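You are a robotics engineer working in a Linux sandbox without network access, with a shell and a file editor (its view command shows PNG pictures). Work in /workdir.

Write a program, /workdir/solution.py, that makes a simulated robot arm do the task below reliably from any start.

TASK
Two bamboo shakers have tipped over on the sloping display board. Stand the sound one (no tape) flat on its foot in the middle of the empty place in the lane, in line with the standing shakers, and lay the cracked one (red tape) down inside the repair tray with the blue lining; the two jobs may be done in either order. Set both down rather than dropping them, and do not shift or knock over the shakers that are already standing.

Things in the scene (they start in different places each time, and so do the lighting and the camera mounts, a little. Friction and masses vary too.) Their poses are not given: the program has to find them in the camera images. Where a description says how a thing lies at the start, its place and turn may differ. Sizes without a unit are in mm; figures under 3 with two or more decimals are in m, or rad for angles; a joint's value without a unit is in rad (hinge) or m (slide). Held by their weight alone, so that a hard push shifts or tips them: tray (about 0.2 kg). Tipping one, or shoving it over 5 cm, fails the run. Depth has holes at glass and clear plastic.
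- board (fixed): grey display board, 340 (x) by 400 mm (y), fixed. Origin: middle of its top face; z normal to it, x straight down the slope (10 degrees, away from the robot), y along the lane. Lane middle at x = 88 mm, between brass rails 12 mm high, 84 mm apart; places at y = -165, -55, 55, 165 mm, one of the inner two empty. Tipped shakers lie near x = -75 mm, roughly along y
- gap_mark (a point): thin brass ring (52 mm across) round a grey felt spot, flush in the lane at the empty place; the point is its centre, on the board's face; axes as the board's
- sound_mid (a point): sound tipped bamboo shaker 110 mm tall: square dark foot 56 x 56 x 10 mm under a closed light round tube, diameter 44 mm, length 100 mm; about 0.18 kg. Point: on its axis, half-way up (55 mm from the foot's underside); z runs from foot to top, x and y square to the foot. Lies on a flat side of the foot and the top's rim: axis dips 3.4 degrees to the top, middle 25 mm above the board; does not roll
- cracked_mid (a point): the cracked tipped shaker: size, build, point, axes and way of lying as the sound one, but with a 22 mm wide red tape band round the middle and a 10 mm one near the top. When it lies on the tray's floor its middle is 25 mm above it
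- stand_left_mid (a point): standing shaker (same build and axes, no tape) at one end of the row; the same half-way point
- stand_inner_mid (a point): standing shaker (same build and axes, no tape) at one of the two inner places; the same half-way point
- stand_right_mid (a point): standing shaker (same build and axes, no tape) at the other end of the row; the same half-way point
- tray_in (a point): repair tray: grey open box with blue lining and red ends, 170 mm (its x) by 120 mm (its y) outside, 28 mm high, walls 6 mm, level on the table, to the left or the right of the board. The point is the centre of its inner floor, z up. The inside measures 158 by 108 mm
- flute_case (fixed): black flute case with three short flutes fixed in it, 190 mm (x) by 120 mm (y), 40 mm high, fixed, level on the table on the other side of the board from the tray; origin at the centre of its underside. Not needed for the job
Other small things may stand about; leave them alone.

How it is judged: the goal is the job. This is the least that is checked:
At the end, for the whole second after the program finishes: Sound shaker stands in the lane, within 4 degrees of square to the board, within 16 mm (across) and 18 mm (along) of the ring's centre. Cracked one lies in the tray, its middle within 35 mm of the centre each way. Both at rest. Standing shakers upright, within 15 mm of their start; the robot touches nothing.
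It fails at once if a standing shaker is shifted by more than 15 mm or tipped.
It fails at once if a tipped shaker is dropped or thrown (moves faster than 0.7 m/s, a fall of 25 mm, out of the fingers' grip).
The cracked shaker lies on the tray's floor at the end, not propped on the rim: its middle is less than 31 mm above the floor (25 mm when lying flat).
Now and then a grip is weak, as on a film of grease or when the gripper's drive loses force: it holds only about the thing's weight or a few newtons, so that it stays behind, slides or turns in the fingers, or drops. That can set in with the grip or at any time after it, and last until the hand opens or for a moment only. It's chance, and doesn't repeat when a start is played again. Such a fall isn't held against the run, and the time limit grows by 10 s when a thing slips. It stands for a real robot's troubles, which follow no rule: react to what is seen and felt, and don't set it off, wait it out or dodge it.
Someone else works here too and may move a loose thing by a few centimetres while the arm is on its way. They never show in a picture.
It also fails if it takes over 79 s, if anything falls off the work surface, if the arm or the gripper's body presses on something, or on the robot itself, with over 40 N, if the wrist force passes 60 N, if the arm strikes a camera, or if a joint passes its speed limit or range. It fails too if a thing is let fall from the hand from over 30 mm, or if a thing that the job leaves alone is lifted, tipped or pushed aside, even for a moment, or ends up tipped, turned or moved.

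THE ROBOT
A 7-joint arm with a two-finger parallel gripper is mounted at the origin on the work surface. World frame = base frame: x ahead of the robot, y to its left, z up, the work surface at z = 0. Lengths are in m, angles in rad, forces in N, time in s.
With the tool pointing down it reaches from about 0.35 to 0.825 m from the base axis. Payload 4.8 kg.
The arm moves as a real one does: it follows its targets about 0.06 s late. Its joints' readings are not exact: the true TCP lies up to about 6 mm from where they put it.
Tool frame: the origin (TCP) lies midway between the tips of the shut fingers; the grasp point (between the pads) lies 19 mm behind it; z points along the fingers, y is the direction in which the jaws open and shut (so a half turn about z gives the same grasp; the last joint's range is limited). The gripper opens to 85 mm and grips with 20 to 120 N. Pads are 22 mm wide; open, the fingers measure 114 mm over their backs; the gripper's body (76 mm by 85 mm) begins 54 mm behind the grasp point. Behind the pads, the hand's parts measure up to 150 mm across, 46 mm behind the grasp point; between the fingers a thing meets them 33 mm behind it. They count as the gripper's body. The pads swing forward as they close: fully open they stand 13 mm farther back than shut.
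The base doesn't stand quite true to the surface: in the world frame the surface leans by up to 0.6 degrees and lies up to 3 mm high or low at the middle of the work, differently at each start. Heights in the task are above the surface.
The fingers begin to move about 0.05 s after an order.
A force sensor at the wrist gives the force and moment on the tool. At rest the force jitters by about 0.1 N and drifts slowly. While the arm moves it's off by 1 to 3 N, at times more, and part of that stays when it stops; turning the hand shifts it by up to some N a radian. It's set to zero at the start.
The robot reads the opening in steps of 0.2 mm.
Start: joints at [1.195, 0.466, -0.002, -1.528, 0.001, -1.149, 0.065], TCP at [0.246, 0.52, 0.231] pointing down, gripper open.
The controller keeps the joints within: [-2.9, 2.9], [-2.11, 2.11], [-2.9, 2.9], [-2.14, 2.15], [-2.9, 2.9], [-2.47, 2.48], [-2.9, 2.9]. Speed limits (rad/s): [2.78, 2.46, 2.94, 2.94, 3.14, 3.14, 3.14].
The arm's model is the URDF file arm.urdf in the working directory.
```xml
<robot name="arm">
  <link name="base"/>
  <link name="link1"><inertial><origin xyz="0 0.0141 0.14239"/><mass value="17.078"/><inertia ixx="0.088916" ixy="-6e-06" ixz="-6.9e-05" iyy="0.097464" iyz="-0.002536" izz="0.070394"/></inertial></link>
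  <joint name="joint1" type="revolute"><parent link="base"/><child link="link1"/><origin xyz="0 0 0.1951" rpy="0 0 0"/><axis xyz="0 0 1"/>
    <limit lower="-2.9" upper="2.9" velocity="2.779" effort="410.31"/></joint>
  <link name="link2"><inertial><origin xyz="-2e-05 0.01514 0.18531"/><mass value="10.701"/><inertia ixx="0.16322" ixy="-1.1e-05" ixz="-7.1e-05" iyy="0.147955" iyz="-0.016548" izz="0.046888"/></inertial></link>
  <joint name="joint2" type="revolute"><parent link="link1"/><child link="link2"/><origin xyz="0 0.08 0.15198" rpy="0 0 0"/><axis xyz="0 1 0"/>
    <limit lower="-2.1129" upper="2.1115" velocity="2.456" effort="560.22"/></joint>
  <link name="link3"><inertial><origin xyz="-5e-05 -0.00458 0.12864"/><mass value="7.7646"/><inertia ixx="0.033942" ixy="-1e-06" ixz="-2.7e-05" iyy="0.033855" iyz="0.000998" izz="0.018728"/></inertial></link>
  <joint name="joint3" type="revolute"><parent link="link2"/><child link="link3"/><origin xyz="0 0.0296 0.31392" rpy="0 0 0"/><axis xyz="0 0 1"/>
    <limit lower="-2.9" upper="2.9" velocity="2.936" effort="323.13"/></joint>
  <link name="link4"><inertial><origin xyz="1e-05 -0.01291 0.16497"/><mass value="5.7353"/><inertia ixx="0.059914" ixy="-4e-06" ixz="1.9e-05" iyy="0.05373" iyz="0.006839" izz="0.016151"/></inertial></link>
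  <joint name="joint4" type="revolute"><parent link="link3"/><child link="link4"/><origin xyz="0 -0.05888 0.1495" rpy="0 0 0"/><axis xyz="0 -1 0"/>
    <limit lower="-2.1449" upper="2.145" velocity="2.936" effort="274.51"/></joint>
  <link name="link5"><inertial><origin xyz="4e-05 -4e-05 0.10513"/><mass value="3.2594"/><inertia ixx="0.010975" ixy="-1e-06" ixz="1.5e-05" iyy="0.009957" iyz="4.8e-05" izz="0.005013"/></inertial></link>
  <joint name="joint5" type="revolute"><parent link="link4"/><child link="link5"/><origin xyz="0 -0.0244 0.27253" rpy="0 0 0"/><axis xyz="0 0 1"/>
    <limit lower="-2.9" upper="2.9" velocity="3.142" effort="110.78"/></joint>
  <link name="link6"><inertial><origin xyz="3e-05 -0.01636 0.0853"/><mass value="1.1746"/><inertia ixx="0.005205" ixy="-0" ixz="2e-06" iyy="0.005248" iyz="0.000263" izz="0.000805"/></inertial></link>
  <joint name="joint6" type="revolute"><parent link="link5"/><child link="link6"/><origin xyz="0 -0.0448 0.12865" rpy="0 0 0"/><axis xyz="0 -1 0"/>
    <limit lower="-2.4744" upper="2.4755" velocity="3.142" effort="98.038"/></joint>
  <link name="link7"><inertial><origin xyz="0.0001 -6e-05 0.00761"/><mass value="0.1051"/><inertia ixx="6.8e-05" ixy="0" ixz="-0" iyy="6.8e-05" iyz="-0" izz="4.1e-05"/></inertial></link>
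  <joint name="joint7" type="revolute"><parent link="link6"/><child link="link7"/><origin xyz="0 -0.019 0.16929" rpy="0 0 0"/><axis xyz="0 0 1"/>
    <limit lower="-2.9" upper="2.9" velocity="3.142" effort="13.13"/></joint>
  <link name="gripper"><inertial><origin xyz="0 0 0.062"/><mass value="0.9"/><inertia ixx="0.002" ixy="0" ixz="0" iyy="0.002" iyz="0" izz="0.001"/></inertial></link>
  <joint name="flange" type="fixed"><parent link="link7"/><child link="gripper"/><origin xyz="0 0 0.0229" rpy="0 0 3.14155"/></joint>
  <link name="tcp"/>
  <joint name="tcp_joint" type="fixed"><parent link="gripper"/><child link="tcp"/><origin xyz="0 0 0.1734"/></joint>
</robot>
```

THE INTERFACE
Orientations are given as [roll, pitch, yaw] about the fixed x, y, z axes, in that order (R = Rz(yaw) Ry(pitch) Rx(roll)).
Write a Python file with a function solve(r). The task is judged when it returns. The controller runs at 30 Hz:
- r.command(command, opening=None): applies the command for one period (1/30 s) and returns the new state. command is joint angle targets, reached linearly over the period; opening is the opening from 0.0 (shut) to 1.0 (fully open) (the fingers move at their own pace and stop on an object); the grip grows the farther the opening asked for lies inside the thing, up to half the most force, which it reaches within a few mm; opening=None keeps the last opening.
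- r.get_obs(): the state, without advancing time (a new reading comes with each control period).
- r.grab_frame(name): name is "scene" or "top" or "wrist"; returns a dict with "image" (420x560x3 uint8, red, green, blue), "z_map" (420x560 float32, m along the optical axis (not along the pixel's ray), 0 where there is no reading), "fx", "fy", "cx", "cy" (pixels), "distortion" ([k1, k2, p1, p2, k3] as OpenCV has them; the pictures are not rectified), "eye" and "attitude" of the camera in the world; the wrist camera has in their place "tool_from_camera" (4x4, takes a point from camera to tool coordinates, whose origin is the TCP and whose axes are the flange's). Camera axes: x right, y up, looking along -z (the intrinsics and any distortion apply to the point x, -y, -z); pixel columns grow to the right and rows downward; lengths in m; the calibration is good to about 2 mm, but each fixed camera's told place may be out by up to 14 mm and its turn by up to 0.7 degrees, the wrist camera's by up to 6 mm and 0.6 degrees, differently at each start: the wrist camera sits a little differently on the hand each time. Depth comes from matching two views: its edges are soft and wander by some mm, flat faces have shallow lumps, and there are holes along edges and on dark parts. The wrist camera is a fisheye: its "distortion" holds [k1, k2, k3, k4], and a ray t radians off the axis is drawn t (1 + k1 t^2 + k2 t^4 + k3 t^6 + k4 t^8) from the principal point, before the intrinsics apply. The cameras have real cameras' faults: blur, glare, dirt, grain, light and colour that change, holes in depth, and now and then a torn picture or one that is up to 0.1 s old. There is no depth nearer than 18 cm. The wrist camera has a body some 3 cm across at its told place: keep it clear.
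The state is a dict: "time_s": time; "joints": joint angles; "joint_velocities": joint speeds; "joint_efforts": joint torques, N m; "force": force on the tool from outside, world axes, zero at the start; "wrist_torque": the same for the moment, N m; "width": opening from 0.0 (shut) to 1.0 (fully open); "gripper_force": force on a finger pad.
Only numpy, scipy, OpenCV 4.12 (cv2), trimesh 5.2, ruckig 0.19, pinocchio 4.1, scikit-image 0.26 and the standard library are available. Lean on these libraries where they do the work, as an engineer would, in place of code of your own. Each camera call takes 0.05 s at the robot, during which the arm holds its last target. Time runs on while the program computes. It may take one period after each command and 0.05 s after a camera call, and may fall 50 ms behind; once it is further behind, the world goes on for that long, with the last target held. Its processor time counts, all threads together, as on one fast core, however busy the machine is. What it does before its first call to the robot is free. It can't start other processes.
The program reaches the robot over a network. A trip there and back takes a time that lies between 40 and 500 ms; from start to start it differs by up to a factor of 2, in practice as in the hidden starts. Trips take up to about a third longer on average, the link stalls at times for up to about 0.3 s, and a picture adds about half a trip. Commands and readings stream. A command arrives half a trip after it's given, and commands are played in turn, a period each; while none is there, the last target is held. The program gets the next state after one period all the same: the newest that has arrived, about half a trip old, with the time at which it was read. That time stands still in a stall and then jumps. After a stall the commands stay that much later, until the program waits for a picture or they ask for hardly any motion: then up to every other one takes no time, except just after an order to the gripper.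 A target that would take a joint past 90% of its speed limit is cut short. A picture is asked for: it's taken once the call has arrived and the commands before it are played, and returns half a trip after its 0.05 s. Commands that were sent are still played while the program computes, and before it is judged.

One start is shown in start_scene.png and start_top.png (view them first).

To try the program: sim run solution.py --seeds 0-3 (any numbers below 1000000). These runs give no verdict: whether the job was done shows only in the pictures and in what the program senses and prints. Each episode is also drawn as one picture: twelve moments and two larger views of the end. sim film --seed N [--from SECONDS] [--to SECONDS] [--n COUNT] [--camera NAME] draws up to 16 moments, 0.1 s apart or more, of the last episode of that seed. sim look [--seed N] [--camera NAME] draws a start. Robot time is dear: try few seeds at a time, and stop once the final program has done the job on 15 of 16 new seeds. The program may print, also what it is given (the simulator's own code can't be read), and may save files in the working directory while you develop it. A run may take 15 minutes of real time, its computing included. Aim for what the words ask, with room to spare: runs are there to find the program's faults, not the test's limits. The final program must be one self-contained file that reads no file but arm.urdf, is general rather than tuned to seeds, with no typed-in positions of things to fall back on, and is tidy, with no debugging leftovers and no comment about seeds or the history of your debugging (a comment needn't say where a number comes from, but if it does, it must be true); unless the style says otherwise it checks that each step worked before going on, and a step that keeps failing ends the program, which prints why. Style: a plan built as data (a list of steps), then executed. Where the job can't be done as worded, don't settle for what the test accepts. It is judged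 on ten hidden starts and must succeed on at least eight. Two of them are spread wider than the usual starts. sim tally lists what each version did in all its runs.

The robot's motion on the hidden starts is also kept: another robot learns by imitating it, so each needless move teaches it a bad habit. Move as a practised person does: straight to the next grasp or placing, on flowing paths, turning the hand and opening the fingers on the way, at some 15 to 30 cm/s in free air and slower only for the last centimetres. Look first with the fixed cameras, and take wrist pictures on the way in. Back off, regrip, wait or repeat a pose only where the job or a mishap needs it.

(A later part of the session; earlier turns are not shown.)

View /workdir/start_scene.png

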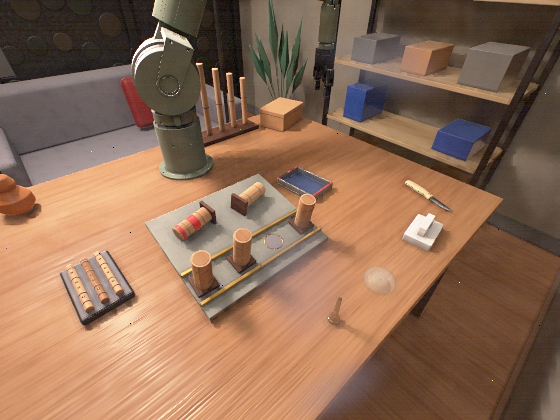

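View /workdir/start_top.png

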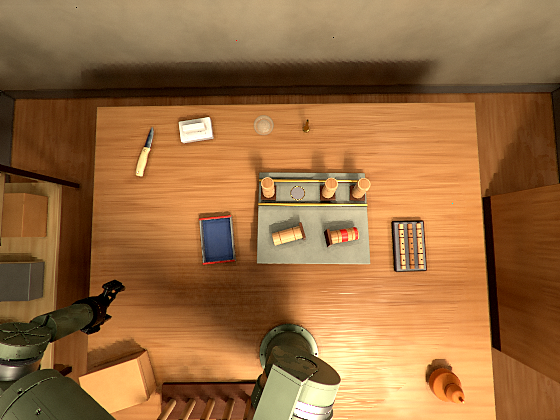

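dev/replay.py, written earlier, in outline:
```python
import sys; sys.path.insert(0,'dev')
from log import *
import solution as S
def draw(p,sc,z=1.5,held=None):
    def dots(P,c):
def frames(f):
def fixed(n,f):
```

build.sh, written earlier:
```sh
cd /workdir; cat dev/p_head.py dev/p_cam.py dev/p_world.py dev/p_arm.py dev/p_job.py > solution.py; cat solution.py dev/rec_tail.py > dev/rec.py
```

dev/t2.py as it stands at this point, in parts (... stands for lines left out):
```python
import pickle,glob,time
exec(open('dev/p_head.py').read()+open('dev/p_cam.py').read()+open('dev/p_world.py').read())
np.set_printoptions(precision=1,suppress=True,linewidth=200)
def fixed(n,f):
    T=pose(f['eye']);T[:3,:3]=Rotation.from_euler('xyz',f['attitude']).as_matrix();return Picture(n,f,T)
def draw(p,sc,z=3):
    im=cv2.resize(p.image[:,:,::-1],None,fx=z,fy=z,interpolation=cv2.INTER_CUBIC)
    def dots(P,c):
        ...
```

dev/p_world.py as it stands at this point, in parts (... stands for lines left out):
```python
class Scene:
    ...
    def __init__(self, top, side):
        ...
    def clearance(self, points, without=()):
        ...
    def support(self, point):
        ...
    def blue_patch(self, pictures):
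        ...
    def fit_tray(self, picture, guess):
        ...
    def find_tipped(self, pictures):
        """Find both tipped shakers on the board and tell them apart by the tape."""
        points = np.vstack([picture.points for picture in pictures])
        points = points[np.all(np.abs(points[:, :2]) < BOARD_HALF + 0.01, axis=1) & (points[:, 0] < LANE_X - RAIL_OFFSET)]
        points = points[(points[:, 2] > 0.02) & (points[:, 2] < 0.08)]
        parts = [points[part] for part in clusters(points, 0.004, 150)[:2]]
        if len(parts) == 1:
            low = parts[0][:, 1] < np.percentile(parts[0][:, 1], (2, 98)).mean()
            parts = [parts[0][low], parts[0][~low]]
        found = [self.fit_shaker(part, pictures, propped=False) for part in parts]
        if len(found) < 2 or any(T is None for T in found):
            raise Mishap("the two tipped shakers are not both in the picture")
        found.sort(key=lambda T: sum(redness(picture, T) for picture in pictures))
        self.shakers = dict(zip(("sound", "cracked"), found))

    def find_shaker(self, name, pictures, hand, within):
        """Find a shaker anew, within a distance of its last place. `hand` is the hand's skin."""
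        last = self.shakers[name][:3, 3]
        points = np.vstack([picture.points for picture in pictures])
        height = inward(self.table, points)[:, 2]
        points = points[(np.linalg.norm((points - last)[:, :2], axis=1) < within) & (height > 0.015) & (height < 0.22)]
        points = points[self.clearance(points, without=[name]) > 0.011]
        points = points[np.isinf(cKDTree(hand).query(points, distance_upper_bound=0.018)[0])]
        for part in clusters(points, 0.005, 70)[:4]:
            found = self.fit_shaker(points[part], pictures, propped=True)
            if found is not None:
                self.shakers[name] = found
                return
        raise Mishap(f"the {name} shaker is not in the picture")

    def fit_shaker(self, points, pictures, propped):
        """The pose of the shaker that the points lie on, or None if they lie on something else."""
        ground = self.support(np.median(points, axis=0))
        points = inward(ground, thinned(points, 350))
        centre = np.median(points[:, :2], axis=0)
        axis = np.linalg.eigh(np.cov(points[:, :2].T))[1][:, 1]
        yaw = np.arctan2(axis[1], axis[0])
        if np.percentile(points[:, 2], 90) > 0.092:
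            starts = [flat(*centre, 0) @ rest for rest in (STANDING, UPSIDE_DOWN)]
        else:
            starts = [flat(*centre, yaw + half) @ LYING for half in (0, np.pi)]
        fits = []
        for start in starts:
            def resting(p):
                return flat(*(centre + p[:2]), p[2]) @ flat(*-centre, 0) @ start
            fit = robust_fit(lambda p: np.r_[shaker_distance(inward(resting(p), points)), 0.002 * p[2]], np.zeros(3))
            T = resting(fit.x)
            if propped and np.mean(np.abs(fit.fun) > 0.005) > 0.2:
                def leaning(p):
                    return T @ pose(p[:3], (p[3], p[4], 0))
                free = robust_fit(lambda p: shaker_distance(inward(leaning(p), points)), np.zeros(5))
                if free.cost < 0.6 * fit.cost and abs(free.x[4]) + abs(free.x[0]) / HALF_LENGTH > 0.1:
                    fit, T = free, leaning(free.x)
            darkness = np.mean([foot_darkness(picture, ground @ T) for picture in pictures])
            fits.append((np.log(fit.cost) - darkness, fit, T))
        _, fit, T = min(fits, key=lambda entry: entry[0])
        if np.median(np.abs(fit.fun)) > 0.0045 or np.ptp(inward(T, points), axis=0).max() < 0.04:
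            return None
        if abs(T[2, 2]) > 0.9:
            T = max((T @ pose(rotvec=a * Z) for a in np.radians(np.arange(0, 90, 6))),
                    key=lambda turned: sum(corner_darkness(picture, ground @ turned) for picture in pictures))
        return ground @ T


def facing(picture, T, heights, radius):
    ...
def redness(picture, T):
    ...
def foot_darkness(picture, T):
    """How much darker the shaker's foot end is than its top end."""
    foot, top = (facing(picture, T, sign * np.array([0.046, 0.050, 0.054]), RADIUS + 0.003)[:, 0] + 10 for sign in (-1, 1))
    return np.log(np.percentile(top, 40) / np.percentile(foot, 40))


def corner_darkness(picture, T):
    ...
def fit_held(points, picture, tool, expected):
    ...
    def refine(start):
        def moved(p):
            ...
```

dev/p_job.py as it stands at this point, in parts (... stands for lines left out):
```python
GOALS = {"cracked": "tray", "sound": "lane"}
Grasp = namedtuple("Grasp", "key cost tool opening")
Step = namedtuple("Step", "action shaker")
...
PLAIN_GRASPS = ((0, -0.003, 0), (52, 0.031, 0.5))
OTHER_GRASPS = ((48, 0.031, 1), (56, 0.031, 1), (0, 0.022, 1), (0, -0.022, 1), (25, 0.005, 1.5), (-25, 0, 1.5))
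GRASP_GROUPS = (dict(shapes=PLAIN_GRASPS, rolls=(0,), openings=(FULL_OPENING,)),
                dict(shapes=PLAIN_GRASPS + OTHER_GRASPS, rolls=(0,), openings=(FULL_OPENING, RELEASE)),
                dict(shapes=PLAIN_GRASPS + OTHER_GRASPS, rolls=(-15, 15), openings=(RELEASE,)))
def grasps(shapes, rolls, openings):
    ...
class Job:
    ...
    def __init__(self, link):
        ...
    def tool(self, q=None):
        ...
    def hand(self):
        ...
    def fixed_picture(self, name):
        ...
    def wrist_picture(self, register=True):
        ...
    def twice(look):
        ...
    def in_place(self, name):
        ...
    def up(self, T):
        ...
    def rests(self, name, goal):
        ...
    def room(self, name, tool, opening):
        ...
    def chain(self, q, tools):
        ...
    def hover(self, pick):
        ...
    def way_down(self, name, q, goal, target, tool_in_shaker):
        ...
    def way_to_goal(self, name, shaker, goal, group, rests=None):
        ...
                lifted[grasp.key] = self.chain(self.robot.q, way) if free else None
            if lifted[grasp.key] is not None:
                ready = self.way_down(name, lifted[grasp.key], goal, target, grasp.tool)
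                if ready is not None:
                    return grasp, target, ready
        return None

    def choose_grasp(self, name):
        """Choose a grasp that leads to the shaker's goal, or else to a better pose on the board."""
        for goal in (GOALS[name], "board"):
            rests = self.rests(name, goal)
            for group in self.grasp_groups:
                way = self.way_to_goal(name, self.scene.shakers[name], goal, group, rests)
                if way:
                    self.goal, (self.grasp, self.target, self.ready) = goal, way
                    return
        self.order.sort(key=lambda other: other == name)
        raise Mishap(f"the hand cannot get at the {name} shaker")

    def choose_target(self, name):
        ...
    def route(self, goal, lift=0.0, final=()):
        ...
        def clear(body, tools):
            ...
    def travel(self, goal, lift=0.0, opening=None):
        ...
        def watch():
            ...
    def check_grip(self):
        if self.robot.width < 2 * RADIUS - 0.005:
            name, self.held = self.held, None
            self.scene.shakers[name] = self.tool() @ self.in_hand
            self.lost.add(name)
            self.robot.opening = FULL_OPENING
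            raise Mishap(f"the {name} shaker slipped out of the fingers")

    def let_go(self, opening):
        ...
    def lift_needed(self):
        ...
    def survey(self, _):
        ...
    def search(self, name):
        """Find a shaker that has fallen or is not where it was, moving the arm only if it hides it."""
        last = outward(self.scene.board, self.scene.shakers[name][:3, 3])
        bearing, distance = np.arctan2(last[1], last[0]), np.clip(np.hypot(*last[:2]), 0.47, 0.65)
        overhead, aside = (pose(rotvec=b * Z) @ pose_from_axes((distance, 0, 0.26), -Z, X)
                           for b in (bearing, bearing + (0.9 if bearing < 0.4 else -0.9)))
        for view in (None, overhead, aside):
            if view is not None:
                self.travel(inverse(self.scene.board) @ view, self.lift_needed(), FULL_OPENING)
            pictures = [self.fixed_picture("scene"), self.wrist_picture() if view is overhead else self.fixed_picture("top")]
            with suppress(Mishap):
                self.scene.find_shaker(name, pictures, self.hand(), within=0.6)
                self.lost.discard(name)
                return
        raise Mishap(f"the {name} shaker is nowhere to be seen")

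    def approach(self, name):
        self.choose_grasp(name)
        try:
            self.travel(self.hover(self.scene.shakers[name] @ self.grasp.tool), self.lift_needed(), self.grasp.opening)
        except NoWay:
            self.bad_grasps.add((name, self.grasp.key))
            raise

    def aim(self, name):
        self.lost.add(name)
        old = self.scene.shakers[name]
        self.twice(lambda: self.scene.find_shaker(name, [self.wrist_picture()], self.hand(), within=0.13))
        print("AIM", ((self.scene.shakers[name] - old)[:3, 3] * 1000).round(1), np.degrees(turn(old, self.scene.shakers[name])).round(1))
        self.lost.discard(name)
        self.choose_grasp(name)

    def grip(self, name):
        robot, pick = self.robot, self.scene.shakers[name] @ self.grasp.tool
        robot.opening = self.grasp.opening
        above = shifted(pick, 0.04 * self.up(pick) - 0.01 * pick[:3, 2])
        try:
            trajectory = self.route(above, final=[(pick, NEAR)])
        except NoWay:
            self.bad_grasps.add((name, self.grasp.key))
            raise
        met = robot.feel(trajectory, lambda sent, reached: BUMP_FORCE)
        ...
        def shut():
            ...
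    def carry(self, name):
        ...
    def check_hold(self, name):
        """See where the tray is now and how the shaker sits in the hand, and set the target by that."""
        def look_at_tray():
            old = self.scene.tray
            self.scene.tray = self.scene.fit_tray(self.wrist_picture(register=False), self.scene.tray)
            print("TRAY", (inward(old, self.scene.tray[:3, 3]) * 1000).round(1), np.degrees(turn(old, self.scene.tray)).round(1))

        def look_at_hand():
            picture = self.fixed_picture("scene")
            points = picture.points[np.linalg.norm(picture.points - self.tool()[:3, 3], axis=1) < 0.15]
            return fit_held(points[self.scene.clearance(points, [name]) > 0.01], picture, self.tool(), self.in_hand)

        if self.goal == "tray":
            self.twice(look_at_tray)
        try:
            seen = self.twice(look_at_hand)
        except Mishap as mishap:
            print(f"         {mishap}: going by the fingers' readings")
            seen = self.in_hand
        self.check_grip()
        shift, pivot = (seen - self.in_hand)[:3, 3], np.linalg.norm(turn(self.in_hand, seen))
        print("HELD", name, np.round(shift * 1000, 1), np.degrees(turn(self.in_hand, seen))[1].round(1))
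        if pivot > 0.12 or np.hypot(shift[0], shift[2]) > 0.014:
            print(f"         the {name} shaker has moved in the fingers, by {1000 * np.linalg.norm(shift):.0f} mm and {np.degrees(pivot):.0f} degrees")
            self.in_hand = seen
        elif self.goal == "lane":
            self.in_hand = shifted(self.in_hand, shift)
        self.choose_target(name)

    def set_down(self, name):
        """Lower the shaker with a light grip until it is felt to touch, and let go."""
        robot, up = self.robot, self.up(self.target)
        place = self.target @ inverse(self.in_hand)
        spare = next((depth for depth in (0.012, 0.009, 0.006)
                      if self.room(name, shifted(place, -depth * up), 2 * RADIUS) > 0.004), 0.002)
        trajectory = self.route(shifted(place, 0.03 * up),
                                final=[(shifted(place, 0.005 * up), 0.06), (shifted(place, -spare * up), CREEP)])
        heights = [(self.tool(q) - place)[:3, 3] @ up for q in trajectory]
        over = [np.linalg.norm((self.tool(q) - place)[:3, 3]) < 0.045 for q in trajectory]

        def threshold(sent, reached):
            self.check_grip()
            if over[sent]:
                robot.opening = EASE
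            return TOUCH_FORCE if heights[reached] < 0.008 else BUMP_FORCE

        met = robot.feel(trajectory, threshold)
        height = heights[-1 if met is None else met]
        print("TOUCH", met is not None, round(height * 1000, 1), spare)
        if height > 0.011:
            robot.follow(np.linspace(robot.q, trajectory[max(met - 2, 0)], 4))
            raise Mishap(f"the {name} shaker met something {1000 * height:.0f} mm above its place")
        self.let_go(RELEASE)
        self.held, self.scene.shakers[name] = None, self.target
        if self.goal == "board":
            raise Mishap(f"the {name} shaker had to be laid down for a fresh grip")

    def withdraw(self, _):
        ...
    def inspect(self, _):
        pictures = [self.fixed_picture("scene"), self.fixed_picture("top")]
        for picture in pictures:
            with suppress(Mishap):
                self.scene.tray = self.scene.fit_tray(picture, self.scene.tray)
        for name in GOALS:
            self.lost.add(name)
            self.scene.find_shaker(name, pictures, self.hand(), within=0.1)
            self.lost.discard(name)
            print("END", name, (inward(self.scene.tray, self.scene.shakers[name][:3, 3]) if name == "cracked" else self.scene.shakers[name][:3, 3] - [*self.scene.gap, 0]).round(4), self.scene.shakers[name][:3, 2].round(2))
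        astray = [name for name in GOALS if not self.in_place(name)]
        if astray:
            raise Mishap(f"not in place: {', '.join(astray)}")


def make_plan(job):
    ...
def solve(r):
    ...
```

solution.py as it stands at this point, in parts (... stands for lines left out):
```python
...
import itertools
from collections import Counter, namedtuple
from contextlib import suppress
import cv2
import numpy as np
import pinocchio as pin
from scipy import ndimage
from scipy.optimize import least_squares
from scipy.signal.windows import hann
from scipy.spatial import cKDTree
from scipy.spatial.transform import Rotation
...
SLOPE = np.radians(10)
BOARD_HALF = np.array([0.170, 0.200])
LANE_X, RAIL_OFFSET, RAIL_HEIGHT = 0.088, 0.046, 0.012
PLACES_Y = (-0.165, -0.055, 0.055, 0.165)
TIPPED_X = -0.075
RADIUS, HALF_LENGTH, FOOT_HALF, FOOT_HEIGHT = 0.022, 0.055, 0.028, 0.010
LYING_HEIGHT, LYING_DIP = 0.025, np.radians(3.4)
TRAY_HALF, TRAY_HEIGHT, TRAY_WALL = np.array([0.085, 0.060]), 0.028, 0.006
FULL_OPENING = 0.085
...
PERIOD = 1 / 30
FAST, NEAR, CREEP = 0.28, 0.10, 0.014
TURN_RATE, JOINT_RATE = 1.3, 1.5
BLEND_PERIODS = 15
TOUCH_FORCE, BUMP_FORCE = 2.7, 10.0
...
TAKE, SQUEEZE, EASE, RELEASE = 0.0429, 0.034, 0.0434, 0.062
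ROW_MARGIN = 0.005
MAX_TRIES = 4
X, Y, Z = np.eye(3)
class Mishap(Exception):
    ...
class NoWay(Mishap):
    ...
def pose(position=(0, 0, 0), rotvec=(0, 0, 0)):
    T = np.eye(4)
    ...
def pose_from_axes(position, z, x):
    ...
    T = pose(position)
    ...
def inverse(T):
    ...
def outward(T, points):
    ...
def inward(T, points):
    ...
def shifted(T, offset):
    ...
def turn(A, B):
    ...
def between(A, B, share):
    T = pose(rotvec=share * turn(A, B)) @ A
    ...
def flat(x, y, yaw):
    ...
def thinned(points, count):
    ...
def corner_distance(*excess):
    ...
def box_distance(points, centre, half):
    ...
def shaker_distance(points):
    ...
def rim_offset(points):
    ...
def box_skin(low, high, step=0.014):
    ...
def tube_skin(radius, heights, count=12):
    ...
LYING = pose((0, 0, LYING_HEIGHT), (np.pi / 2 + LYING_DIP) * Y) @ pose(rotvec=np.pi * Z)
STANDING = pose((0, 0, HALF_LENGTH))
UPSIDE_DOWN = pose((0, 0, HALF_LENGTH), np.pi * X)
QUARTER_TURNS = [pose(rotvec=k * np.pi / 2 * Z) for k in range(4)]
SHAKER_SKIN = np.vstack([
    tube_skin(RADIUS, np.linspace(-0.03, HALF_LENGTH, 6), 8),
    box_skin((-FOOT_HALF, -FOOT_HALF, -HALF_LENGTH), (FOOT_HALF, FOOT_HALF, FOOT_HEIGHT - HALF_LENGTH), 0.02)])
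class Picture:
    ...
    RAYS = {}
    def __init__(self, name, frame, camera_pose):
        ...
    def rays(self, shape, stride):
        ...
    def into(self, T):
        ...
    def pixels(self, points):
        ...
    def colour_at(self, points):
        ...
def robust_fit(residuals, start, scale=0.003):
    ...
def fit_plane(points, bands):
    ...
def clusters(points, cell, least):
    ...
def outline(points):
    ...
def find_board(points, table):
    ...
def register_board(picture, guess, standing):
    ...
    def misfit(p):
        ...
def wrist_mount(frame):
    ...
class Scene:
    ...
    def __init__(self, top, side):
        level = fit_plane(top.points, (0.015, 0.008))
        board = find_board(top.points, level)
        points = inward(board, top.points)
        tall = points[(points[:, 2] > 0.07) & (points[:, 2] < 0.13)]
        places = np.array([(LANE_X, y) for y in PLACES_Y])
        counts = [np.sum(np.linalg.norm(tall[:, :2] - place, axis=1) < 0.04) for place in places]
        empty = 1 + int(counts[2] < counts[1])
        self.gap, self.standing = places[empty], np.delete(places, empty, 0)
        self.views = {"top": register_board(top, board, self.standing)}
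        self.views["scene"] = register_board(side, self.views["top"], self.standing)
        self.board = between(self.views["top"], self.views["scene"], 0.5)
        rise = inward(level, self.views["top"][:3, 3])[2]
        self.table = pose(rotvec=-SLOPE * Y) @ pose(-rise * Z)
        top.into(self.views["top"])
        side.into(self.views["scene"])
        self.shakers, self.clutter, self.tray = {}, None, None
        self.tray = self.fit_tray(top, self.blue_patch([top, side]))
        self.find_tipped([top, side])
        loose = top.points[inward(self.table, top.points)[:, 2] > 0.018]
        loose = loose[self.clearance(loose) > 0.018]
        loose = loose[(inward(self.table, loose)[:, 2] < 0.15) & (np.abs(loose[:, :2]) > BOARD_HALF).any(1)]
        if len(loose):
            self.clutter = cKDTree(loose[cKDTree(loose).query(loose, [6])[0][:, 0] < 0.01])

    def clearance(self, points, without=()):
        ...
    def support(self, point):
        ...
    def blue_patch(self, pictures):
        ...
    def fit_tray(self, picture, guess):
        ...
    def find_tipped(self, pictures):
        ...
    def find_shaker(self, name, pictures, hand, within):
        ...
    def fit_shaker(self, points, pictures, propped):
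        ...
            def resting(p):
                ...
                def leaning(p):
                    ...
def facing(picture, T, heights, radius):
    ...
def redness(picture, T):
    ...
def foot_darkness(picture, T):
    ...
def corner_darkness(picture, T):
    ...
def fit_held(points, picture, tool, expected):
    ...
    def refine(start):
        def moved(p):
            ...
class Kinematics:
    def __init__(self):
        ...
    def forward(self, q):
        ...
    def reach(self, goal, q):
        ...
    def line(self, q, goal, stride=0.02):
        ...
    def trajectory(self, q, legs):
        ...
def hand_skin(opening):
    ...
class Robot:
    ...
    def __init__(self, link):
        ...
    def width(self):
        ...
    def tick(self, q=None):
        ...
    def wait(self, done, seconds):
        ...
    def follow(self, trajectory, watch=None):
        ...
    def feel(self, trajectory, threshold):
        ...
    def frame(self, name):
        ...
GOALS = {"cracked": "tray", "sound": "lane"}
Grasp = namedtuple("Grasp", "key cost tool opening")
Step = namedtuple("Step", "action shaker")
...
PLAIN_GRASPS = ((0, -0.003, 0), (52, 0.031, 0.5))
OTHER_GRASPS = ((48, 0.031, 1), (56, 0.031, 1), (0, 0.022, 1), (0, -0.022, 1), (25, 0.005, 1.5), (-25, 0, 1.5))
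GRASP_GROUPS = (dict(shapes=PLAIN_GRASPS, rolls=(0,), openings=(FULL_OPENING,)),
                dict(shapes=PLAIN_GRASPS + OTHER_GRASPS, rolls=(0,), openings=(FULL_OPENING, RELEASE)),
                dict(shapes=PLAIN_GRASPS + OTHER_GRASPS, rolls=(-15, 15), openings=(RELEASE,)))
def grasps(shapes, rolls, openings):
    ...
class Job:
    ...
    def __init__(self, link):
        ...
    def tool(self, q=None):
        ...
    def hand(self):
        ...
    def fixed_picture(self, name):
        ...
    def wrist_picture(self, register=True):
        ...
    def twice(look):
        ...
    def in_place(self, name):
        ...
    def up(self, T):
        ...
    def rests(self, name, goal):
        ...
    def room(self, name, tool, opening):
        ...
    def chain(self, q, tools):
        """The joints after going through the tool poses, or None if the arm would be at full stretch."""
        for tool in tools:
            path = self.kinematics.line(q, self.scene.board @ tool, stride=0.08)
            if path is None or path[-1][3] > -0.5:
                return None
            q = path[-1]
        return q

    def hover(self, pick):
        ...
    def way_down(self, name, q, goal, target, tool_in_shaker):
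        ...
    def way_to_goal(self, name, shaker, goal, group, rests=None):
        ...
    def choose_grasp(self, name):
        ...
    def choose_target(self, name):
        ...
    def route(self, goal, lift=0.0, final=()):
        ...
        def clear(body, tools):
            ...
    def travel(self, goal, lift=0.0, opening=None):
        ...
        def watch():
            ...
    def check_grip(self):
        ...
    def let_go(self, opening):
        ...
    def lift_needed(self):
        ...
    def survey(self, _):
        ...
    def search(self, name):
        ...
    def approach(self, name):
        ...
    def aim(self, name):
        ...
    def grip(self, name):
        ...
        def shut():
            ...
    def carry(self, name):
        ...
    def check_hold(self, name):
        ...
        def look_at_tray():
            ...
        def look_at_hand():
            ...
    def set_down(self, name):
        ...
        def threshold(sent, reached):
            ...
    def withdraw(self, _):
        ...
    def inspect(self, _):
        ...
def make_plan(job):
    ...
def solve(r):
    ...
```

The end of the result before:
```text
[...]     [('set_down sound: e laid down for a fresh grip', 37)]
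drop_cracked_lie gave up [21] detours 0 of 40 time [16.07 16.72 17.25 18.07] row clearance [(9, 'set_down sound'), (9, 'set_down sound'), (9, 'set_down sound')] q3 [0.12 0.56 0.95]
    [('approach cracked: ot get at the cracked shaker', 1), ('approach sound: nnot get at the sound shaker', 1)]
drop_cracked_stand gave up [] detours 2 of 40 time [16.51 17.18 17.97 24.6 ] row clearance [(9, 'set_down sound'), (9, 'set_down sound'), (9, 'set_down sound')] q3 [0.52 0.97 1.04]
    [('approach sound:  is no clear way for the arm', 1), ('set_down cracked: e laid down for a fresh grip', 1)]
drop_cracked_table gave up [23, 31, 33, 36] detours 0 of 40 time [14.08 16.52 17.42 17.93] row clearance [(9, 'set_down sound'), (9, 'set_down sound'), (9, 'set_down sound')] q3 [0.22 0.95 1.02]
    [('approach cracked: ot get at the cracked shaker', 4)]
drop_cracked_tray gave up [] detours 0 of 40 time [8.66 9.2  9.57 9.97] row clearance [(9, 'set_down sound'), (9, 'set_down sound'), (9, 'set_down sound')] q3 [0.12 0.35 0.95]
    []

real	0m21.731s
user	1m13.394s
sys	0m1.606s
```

```bash
cd /workdir; python - <<'E'
s=open('dev/p_job.py').read()
s=s.replace('''        """The joints after going through the tool poses, or None if the arm would be at full stretch."""
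        for tool in tools:
            path = self.kinematics.line(q, self.scene.board @ tool, stride=0.08)
            if path is None or path[-1][3] > -0.5:
''','''        """The joints after the tool poses, or None if the arm is at full stretch or near the side camera."""
        for tool in tools:
            path = self.kinematics.line(q, self.scene.board @ tool, stride=0.08)
            if path is None or path[-1][3] > -0.5 or np.linalg.norm(outward(tool, -0.365 * Z) - self.scene.side_eye) < 0.25:
''')
open('dev/p_job.py','w').write(s)
s=open('dev/p_world.py').read()
s=s.replace('''        side.into(self.views["scene"])
''','''        self.side_eye = side.into(self.views["scene"]).pose[:3, 3]
''')
open('dev/p_world.py','w').write(s)
s=open('dev/t5.py').read()
s=s.replace("    sc.table=","    sc.side_eye=inward(sc.board,np.array([1.03,-.42,.62]))\n    sc.table=",1)
open('dev/t5.py','w').write(s)
E
sh dev/build.sh
cat > dev/inj1.py <<'E'

# dev only: emulate weak grips by overriding the opening
_tick=Robot.tick; _carry=Job.carry; INJ={'cracked':[(2,22,.046)],'sound':[(22,34,.04385)]}; cur=[None,0]
def carry(job,name):
    cur[:]=[INJ[name].pop(0) if INJ[name] else None,0]
    try: _carry(job,name)
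    finally: cur[0]=None
Job.carry=carry
def tick(s,q=None):
    o=s.opening; cur[1]+=1
    if cur[0] and cur[0][0]<=cur[1]<cur[0][1]: s.opening=cur[0][2]
    _tick(s,q); s.opening=o
Robot.tick=tick
E
cat > dev/inj2.py <<'E'

# dev only: put shakers down in odd poses, then forget where they are
_rests=Job.rests; _set=Job.set_down; _choose=Job.choose_grasp
ODD={'cracked':[lambda s:s.tray@flat(0,-np.sign(s.tray[1,3])*-.125,.3)@pose(-.006*Z)@LYING], 'sound':[lambda s:flat(-.07,0.,0.5)@STANDING, lambda s:flat(.075,s.gap[1],0.1)@pose(.012*Z)@LYING]}
def rests(job,name,goal):
    if ODD[name] and goal=='board': return [ODD[name][0](job.scene)]
    return _rests(job,name,goal)
def choose(job,name):
    if not ODD[name]: return _choose(job,name)
    for g in job.grasp_groups:
        w=job.way_to_goal(name,job.scene.shakers[name],'board',g)
        if w: job.goal,(job.grasp,job.target,job.ready)='board',w; return
    print('odd pose skipped'); ODD[name].pop(0); choose(job,name)
def set_down(job,name):
    try: _set(job,name)
    except Mishap:
        if ODD[name] and not job.held:
            ODD[name].pop(0); job.travel(shifted(job.tool(),.07*Z)); job.lost.add(name); job.truth=job.scene.shakers[name]; print('TRUTH',job.truth[:3,3].round(3),job.truth[:3,2].round(2))
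        raise
_search=Job.search
def search(job,name):
    _search(job,name); T=job.scene.shakers[name]; print('FOUND',T[:3,3].round(3),T[:3,2].round(2),T[:3,0].round(2))
Job.rests,Job.choose_grasp,Job.set_down,Job.search=rests,choose,set_down,search
E
for i in 1 2; do cat solution.py dev/inj$i.py dev/rec_tail.py > dev/x$i.py; done; sim run dev/x1.py --seeds 20;  sim run dev/x2.py --seeds 21
```

```text
seed 20: ran (25.45 s, 0.16 s of it while the program computed)
  peaks (forces smoothed over 0.04 s; joint_speed as a share of its limit): {'wrist_N': 20.82, 'joint_speed': 0.47}; upsets: ['tray was moved 26 mm at 1.5 s']
  printed:
    log dev/data/run_25263_14109.pkl
      0.0 s  survey 
    MOUNT [-1.  0.  6.]
      0.7 s  approach cracked
      2.7 s  aim cracked
    BOARD [0.5628 0.0899 0.057 ]
    AIM [ 0.5 -2.6  0. ] [ 0.  -0.  -0.8]
      3.1 s  grip cracked
      4.8 s  carry cracked
             carry failed: the cracked shaker slipped out of the fingers
      6.0 s  search cracked
      6.5 s  approach cracked
      7.8 s  aim cracked
    BOARD [0.5648 0.0909 0.0572]
    AIM [ 1.2 -1.2 -0. ] [-0.  -0.   0.1]
      8.0 s  grip cracked
      9.7 s  carry cracked
     11.5 s  check_hold cracked
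    TRAY [-16.5  10.7   1.6] [ 0.4 -0.4  0.9]
    HELD cracked [-4.7 -5.6 -1.7] -2.1
     12.0 s  set_down cracked
    TOUCH True -1.4 0.009
     13.9 s  approach sound
     16.1 s  aim sound
    BOARD [0.5605 0.0874 0.0541]
    AIM [ 1.2  4.4 -0. ] [-0.  -0.   0.2]
     16.4 s  grip sound
     18.2 s  carry sound
     20.1 s  check_hold sound
    HELD sound [26.6 -5.3 18.1] 55.0
             the sound shaker has moved in the fingers, by 33 mm and 55 degrees
     20.4 s  set_down sound
    TOUCH True 1.2 0.012
     22.7 s  withdraw 
     23.5 s  inspect 
    END cracked [0.0025 0.0012 0.025 ] [-0.97 -0.01 -0.23]
    END sound [0.0044 0.0094 0.055 ] [0. 0. 1.]
    done: the sound shaker stands in the lane and the cracked one lies in the tray
seed 20 drawn, picture: /workdir/pics/film_16_20.png
1 run
seed 21: ran (65.63 s, 0.76 s of it while the program computed)
  peaks (forces smoothed over 0.04 s; joint_speed as a share of its limit): {'wrist_N': 22.14, 'joint_speed': 0.6}
  printed:
    log dev/data/run_25286_15442.pkl
      0.0 s  survey 
    MOUNT [-3. -1.  5.]
      0.6 s  approach cracked
      3.0 s  aim cracked
    BOARD [ 0.5158 -0.0244  0.0593]
    AIM [ 2.  -6.7  0. ] [0.  0.  2.2]
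      3.3 s  grip cracked
      5.0 s  carry cracked
      7.1 s  check_hold cracked
    HELD cracked [-12.    7.8   2.6] -0.8
      7.4 s  set_down cracked
    TOUCH True 3.2 0.009
    TRUTH [-0.045  0.485 -0.035] [0.98 0.19 0.11]
             set_down failed: the cracked shaker had to be laid down for a fresh grip
      9.3 s  search cracked
    FOUND [-0.033  0.494 -0.034] [0.98 0.16 0.11] [-0.12  0.01  0.99]
      9.8 s  approach cracked
     10.4 s  aim cracked
    BOARD [ 0.5154 -0.0276  0.0565]
    AIM [-10.4  -5.9  -1.8] [-0.5  0.   2.8]
     10.7 s  grip cracked
     12.3 s  carry cracked
     13.7 s  check_hold cracked
    TRAY [ -5.7 -10.9  -2.9] [-0.4  0.4  1.6]
    HELD cracked [-7.   8.6 -2.7] 1.4
     14.2 s  set_down cracked
    TOUCH True 1.3 0.009
     15.8 s  approach sound
     18.0 s  aim sound
    BOARD [ 0.5179 -0.0305  0.0566]
    AIM [ 1.6  0.9 -0. ] [-0.  -0.  -0.9]
     18.3 s  grip sound
     20.1 s  carry sound
     22.1 s  check_hold sound
    HELD sound [ 3.1 -3.   1.1] -0.5
     22.3 s  set_down sound
    TOUCH True 1.1 0.012
    TRUTH [-0.07   0.     0.055] [0. 0. 1.]
             set_down failed: the sound shaker had to be laid down for a fresh grip
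     24.6 s  search sound
    FOUND [-0.07   0.003  0.055] [ 0. -0. -1.] [1.   0.06 0.  ]
     25.0 s  approach sound
     25.9 s  aim sound
    BOARD [ 0.5168 -0.0288  0.0556]
    BOARD [ 0.5161 -0.0283  0.0571]
             aim failed: the sound shaker is not in the picture
     26.3 s  search sound
    FOUND [-0.07   0.003  0.055] [0. 0. 1.] [ 0.5  -0.87  0.  ]
     26.8 s  approach sound
     28.6 s  aim sound
    BOARD [ 0.5183 -0.0322  0.0588]
    AIM [ 0.1  1.5 -0. ] [ 0.   0.  98.6]
     28.9 s  grip sound
     31.6 s  carry sound
     34.1 s  check_hold sound
    HELD sound [0.4 1.3 5. ] 1.0
     34.4 s  set_down sound
    TOUCH True -11.4 0.012
    TRUTH [0.075 0.055 0.037] [ 0.99  0.1  -0.06]
             set_down failed: the sound shaker had to be laid down for a fresh grip
     37.4 s  search sound
    FOUND [0.082 0.055 0.025] [ 0.99  0.14 -0.06] [0.06 0.01 1.  ]
     37.9 s  approach sound
     39.0 s  aim sound
    BOARD [ 0.5134 -0.03    0.0485]
    AIM [-7.7  0.7  4.5] [-0.4  5.1 -1.7]
     39.2 s  grip sound
     41.1 s  carry sound
     43.0 s  check_hold sound
    HELD sound [ 1.9  4.4 -7.7] -1.4
     43.3 s  set_down sound
    TOUCH True 1.2 0.009
             set_down failed: the sound shaker had to be laid down for a fresh grip
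     44.8 s  approach sound
     45.9 s  aim sound
    BOARD [ 0.5184 -0.0257  0.0616]
    AIM [-1.1 -5.  -0. ] [-0.  -0.   0.4]
     46.1 s  grip sound
     50.3 s  carry sound
     52.3 s  check_hold sound
    HELD sound [10.8  5.3  1.6] 0.7
     52.5 s  set_down sound
    TOUCH True -2.0 0.002
     54.5 s  withdraw 
     55.3 s  inspect 
    END cracked [-0.0353 -0.0045  0.025 ] [ 0.98 -0.13  0.11]
    END sound [0.0092 0.0004 0.055 ] [0. 0. 1.]
             inspect failed: not in place: cracked
     55.8 s  approach cracked
     57.8 s  aim cracked
    AIM [ 24.8 -10.4   4.3] [-0.6 -0.   3.5]
     58.1 s  grip cracked
     59.8 s  carry cracked
     60.7 s  check_hold cracked
    TRAY [-2.  -9.9 -3.6] [-1.4  0.4  5.6]
    HELD cracked [ 4.6 -7.9  0.6] 1.8
     61.4 s  set_down cracked
    TOUCH True 2.2 0.009
     62.9 s  withdraw 
     63.7 s  inspect 
    END cracked [ 0.011  -0.0004  0.025 ] [ 0.98 -0.16  0.11]
    END sound [0.0085 0.0001 0.055 ] [0. 0. 1.]
    done: the sound shaker stands in the lane and the cracked one lies in the tray
seed 21 drawn, picture: /workdir/pics/film_17_21.png
1 run
```

```bash
cd /workdir; cat > dev/t7.py <<'E'
import sys; sys.path.insert(0,'dev')
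from replay import *
F=frames(glob.glob('dev/data/run_*15442*')[0]); print([(i,n,round(s['time_s'],1)) for i,(n,f,s) in enumerate(F)])
sel=[i for i,(n,f,s) in enumerate(F) if 24.5<s['time_s']<25.1 or 55.2<s['time_s']<55.9 or 45.8<s['time_s']<46.2 or 52.2<s['time_s']<52.7]
ims=[F[i][1]['image'][:,:,::-1] for i in sel]; print(sel)
ims=[cv2.resize(im[70:330,110:460],(560,420)) if F[i][0]!='wrist' else im for i,im in zip(sel,ims)]
cv2.imwrite('dev/a.png',np.vstack([np.hstack(ims[:3]),np.hstack(ims[3:6])]))
E
python dev/t7.py; sim film --seed 21 --from 45 --to 55 --n 12
```

View /workdir/dev/a.png

```text
[(0, 'top', 0.2), (1, 'scene', 0.4), (2, 'wrist', 0.6), (3, 'wrist', 3.3), (4, 'scene', 7.4), (5, 'scene', 9.6), (6, 'top', 9.8), (7, 'wrist', 10.7), (8, 'wrist', 13.9), (9, 'scene', 14.2), (10, 'wrist', 18.3), (11, 'scene', 22.3), (12, 'scene', 24.8), (13, 'top', 25.0), (14, 'wrist', 26.1), (15, 'wrist', 26.3), (16, 'scene', 26.6), (17, 'top', 26.8), (18, 'wrist', 28.9), (19, 'scene', 34.4), (20, 'scene', 37.7), (21, 'top', 37.9), (22, 'wrist', 39.2), (23, 'scene', 43.3), (24, 'wrist', 46.1), (25, 'scene', 52.5), (26, 'scene', 55.5), (27, 'top', 55.8), (28, 'wrist', 58.1), (29, 'wrist', 60.9), (30, 'wrist', 61.1), (31, 'scene', 61.4), (32, 'scene', 64.0), (33, 'top', 64.2)]
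[12, 13, 24, 25, 26, 27]
picture: /workdir/pics/part_1_21.png
```

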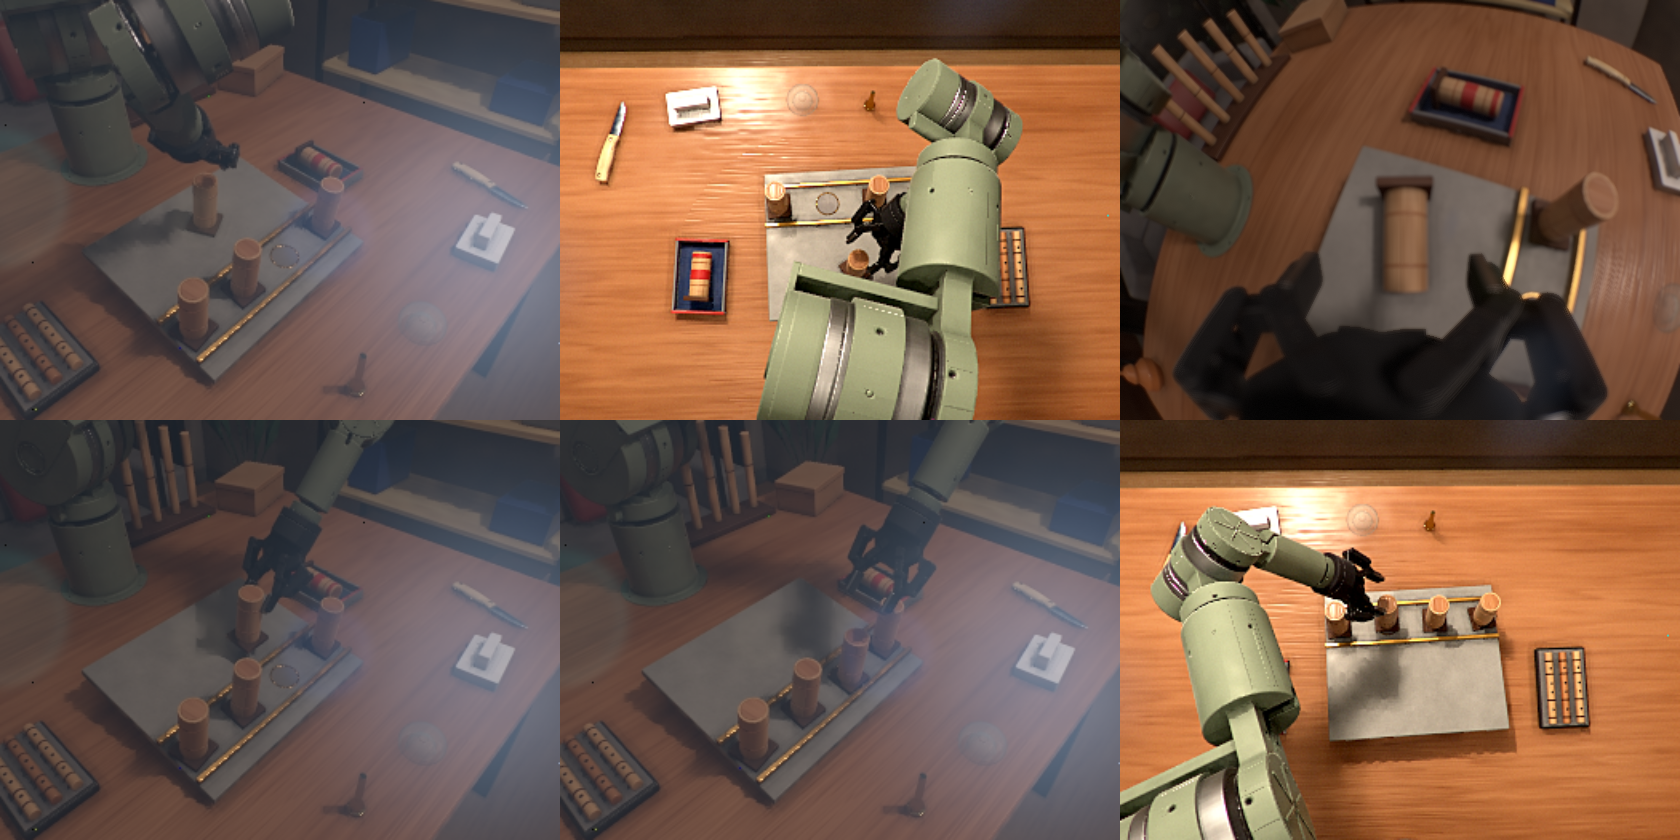

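```bash
cd /workdir; python - <<'E'
s=open('dev/p_world.py').read()
s=s.replace("self.fit_shaker(part, pictures, propped=False)","self.fit_shaker(part, pictures)")
s=s.replace("found = self.fit_shaker(points[part], pictures, propped=True)","found = self.fit_shaker(points[part], pictures, self.shakers[name])")
a=s.index('    def fit_shaker('); b=s.index('        _, fit, T = min(fits')
s=s[:a]+'''    def fit_shaker(self, points, pictures, last=None):
        """The pose of the shaker that the points lie on, or None if they lie on something else.

        Each way of resting is tried, with a handicap for the less likely ones. A shaker that has been
        seen before may also be where it was, partly hidden, or be propped on something.
        """
        ground = self.support(np.median(points, axis=0))
        points = inward(ground, thinned(points, 350))
        centre = np.median(points[:, :2], axis=0)
        axis = np.linalg.eigh(np.cov(points[:, :2].T))[1][:, 1]
        if np.percentile(points[:, 2], 90) > 0.092:
            starts = [(0, flat(*centre, 0) @ STANDING), (1, flat(*centre, 0) @ UPSIDE_DOWN)]
        else:
            starts = [(0, flat(*centre, np.arctan2(axis[1], axis[0]) + half) @ LYING) for half in (0, np.pi)]
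        if last is not None and abs(outward(inverse(ground) @ last, SHAKER_SKIN)[:, 2].min()) < 0.002:
            starts.append((-0.15, inverse(ground) @ last))
        fits = []
        for handicap, start in starts:
            def resting(p):
                return flat(*(centre + p[:2]), p[2]) @ flat(*-centre, 0) @ start

            def leaning(p):
                return T @ pose(p[:3], (p[3], p[4], 0))

            fit = robust_fit(lambda p: np.r_[shaker_distance(inward(resting(p), points)), 0.1 * p[:2], 0.002 * p[2]], np.zeros(3))
            T = resting(fit.x)
            if last is not None and np.mean(np.abs(fit.fun) > 0.005) > 0.2:
                free = robust_fit(lambda p: shaker_distance(inward(leaning(p), points)), np.zeros(5))
                if free.cost < 0.6 * fit.cost and abs(free.x[4]) + abs(free.x[0]) / HALF_LENGTH > 0.1:
                    fit, T, handicap = free, leaning(free.x), max(handicap, 0) + 0.3
            darkness = np.mean([foot_darkness(picture, ground @ T) for picture in pictures])
            fits.append((np.log(fit.cost) + handicap - darkness, fit, T))
'''+s[b:]
s=s.replace("    return np.log(np.percentile(top, 40) / np.percentile(foot, 40))","    return np.clip(np.log(np.percentile(top, 40) / np.percentile(foot, 40)), -0.6, 0.6)")
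open('dev/p_world.py','w').write(s)

s=open('dev/p_job.py').read()
s=s.replace('''            self.robot.opening = FULL_OPENING
            raise Mishap(f"the {name} shaker slipped''','''            self.robot.opening = RELEASE
            raise Mishap(f"the {name} shaker slipped''')
s=s.replace('''    def choose_grasp(self, name):
        """Choose a grasp that leads to the shaker's goal, or else to a better pose on the board."""
        for goal in (GOALS[name], "board"):
            rests = self.rests(name, goal)
            for group in self.grasp_groups:
''','''    def choose_grasp(self, name, first=()):
        """Choose a grasp that leads to the shaker's goal, or else to a better pose on the board."""
        for goal in (GOALS[name], "board"):
            rests = self.rests(name, goal)
            for group in (first, *self.grasp_groups):
''')
a=s.index('    def aim('); b=s.index('    def grip(')
s=s[:a]+'''    def aim(self, name):
        """Look at the shaker from close by, as it may have been moved, and fit the grasp to it."""
        old = self.scene.shakers[name]
        self.lost.add(name)
        try:
            self.scene.find_shaker(name, [self.wrist_picture()], self.hand(), within=0.13)
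        except Mishap:
            self.scene.find_shaker(name, [self.wrist_picture(), self.fixed_picture("scene")], self.hand(), within=0.13)
        self.lost.discard(name)
        print("AIM", ((self.scene.shakers[name] - old)[:3, 3] * 1000).round(1), np.degrees(turn(old, self.scene.shakers[name])).round(1))
        self.choose_grasp(name, first=[self.grasp] if np.linalg.norm(turn(old, self.scene.shakers[name])) < 0.7 else [])

'''+s[b:]
s=s.replace('''                self.scene.find_shaker(name, pictures, self.hand(), within=0.6)
                self.lost.discard(name)
                return
''','''                self.scene.find_shaker(name, pictures, self.hand(), within=0.6)
                self.lost.discard(name)
                if GOALS[name] == "tray" and not self.in_place(name):
                    self.scene.tray = self.scene.fit_tray(pictures[1], self.scene.tray)
            if name not in self.lost:
                return
''')
s=s.replace('''        for picture in pictures:
            with suppress(Mishap):
                self.scene.tray = self.scene.fit_tray(picture, self.scene.tray)
        for name in GOALS:''','''        for name in GOALS:''')
s=s.replace('''        if astray:
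''','''        if astray:
            self.lost.update(astray)
''')
s=s.replace('''        if pivot > 0.12 or np.hypot(shift[0], shift[2]) > 0.014:
''','''        if self.goal != "lane":
            seen = shifted(seen, -shift[1] * Y)
        if pivot > 0.12 or np.hypot(shift[0], shift[2]) > 0.018:
''')
s=s.replace('''        over = [np.linalg.norm((self.tool(q) - place)[:3, 3]) < 0.045 for q in trajectory]
''','''        ease_below = 0.006 + (TRAY_HEIGHT - TRAY_WALL if self.goal == "tray" else RAIL_HEIGHT)
''').replace("            if over[sent]:","            if heights[sent] < ease_below:")
open('dev/p_job.py','w').write(s)
E
sh dev/build.sh; cat > dev/t8.py <<'E'
import sys; sys.path.insert(0,'dev')
from replay import *
F=frames(glob.glob('dev/data/run_*15442*')[0]); sc=Scene(fixed(*F[0][:2]),fixed(*F[1][:2]))
def pics(*I): return [fixed(*F[i][:2]).into(sc.views[F[i][0]]) for i in I]
def hand(i): return outward(inverse(sc.board)@K.forward(F[i][2]['joints']),hand_skin(.062))
sc.shakers['cracked']=sc.tray@LYING
sc.shakers['sound']=pose((0,0,.2)); sc.find_shaker('sound',pics(12,13),hand(12),.6); print(sc.shakers['sound'][:3,2:].T*1e3)
sc.shakers['sound']=flat(*sc.gap,0)@STANDING
for I in ((26,27),(32,33)):
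  sc.shakers['cracked']=sc.tray@LYING
  for n in sc.shakers: sc.find_shaker(n,pics(*I),hand(I[0]),.1)
  print(inward(sc.tray,sc.shakers['cracked'][:3,3])*1e3,sc.shakers['sound'][:3,3]*1e3)
E
python dev/t8.py; sim run dev/rec.py --seeds 30-35 | grep -v -e " s  " -e BOARD
```

```text
[[   0.     0.  1000. ]
 [ -69.8    2.7   55. ]]
[19.3 -0.7 25. ] [97.2 55.4 55. ]
[10.5  0.6 25. ] [96.7 55.2 55. ]
seed 30: ran (20.5 s, 0.15 s of it while the program computed)
  peaks (forces smoothed over 0.04 s; joint_speed as a share of its limit): {'wrist_N': 21.91, 'joint_speed': 0.5}
  printed:
    log dev/data/run_25427_18690.pkl
    MOUNT [3. 0. 1.]
    AIM [ 1.6 -4.   0. ] [-0.   0.   1.8]
    TRAY [15.6 -3.8 -0.3] [-0.1 -0.9  1.6]
    HELD cracked [-2.4 -6.5 -0.5] -0.5
    TOUCH True -1.1 0.009
    AIM [0.5 2.4 0. ] [-0.  -0.  -1.8]
    HELD sound [-4.7 -1.6  0.7] 5.7
    TOUCH True 0.7 0.012
    END cracked [-0.0112  0.0033  0.025 ] [-0.97 -0.02 -0.24]
    END sound [0.006  0.0068 0.055 ] [0. 0. 1.]
    done: the sound shaker stands in the lane and the cracked one lies in the tray
seed 31: ran (22.26 s, 0.15 s of it while the program computed)
  peaks (forces smoothed over 0.04 s; joint_speed as a share of its limit): {'wrist_N': 23.68, 'joint_speed': 0.47}; upsets: ['tray was moved 18 mm at 2.3 s']
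  printed:
    log dev/data/run_25427_18691.pkl
    MOUNT [-4. -4.  3.]
    AIM [ 1.6 -3.6  0. ] [0.  0.  1.1]
    TRAY [-1.9  9.1  2.7] [-0.4  0.1  1.7]
    HELD cracked [ 0.  -7.  -1.3] -3.1
    TOUCH True -1.5 0.009
    AIM [-0.6  2.4  0. ] [ 0.  -0.  -0.1]
    HELD sound [-1.2 -2.9  4.8] 1.2
    TOUCH True -6.7 0.012
    END cracked [0.0042 0.0067 0.025 ] [-0.97  0.07 -0.23]
    END sound [ 0.0039 -0.0005  0.055 ] [0. 0. 1.]
    done: the sound shaker stands in the lane and the cracked one lies in the tray
seed 32: ran (20.18 s, 0.15 s of it while the program computed)
  peaks (forces smoothed over 0.04 s; joint_speed as a share of its limit): {'wrist_N': 20.81, 'joint_speed': 0.45}
  printed:
    log dev/data/run_25427_18694.pkl
    MOUNT [-2.  1.  7.]
    AIM [0.4 1.5 0. ] [ 0.  -0.   1.3]
    TRAY [ 0.2 -1.3  1.7] [ 0.1 -0.5 -1.3]
    HELD cracked [-2.2 -0.6 -0.8] -0.5
    TOUCH True -1.8 0.009
    AIM [-0.1  0.5  0. ] [-0.  -0.  -0.4]
    HELD sound [-2.  -4.1 -0. ] 1.4
    TOUCH True -1.1 0.012
    END cracked [-0.001  0.     0.025] [-0.96  0.17 -0.23]
    END sound [0.0053 0.0063 0.055 ] [0. 0. 1.]
    done: the sound shaker stands in the lane and the cracked one lies in the tray
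seed 33: ran (22.21 s, 0.16 s of it while the program computed)
  peaks (forces smoothed over 0.04 s; joint_speed as a share of its limit): {'wrist_N': 20.62, 'joint_speed': 0.47}; upsets: ['tray was moved 18 mm at 7.9 s']
  printed:
    log dev/data/run_25427_18693.pkl
    MOUNT [-6.  0.  2.]
    AIM [0.3 1.3 0. ] [ 0.   0.  -1.6]
    TRAY [25.6  5.   0.3] [ 0.1 -0.7 -0.3]
    HELD cracked [-6.   5.   1.9] -5.7
    TOUCH True 0.9 0.009
    AIM [-0.9 -1.1  0. ] [ 0.   0.  -1.2]
    HELD sound [ 5.4 -4.9 10.6] 10.5
             the sound shaker has moved in the fingers, by 13 mm and 10 degrees
    TOUCH True -6.6 0.012
    END cracked [-0.0039  0.0014  0.025 ] [-0.97  0.   -0.24]
    END sound [0.0056 0.0027 0.055 ] [0. 0. 1.]
    done: the sound shaker stands in the lane and the cracked one lies in the tray
seed 34: ran (22.77 s, 0.15 s of it while the program computed)
  peaks (forces smoothed over 0.04 s; joint_speed as a share of its limit): {'wrist_N': 19.33, 'joint_speed': 0.47}
  printed:
    log dev/data/run_25445_20700.pkl
    MOUNT [3. 2. 4.]
    AIM [0.7 2.5 0. ] [-0.  -0.  -2.5]
    TRAY [ 9.7 -0.   1.7] [-0.1 -0.3 -0.4]
    HELD cracked [-12.7   4.5   3.1] 0.4
    TOUCH True -0.9 0.009
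    AIM [3.7 5.  0. ] [ 0.  -0.   0.2]
    HELD sound [-9.  -6.6 -3.7] 0.5
    TOUCH True -7.0 0.012
    END cracked [-0.0018 -0.0037  0.025 ] [-0.97  0.   -0.23]
    END sound [0.0058 0.0077 0.055 ] [0. 0. 1.]
    done: the sound shaker stands in the lane and the cracked one lies in the tray
seed 35: ran (20.57 s, 0.14 s of it while the program computed)
  peaks (forces smoothed over 0.04 s; joint_speed as a share of its limit): {'wrist_N': 21.13, 'joint_speed': 0.47}; upsets: ['tray was moved 22 mm at 1.5 s']
  printed:
    log dev/data/run_25446_20961.pkl
    MOUNT [ 4. -1. -1.]
    AIM [ 0.  -0.2  0. ] [-0.  -0.  -0.6]
    TRAY [  6.6 -22.4   1.8] [ 0.7 -0.8 -0.8]
    HELD cracked [-3.3  1.1 -0.7] -1.1
    TOUCH True -2.0 0.009
    AIM [-1.2  0.7  0. ] [-0.   0.  -0.6]
    HELD sound [-5.9 -4.1 -2.1] 1.8
    TOUCH True -2.9 0.012
    END cracked [ 0.0022 -0.0008  0.025 ] [-0.97  0.04 -0.24]
    END sound [ 0.0048 -0.0016  0.055 ] [0. 0. 1.]
    done: the sound shaker stands in the lane and the cracked one lies in the tray
seed 30 drawn, picture: /workdir/pics/film_23_30.png
seed 31 drawn, picture: /workdir/pics/film_23_31.png
seed 32 drawn, picture: /workdir/pics/film_23_32.png
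seed 33 drawn, picture: /workdir/pics/film_23_33.png
seed 34 drawn, picture: /workdir/pics/film_23_34.png
seed 35 drawn, picture: /workdir/pics/film_23_35.png
6 run
```

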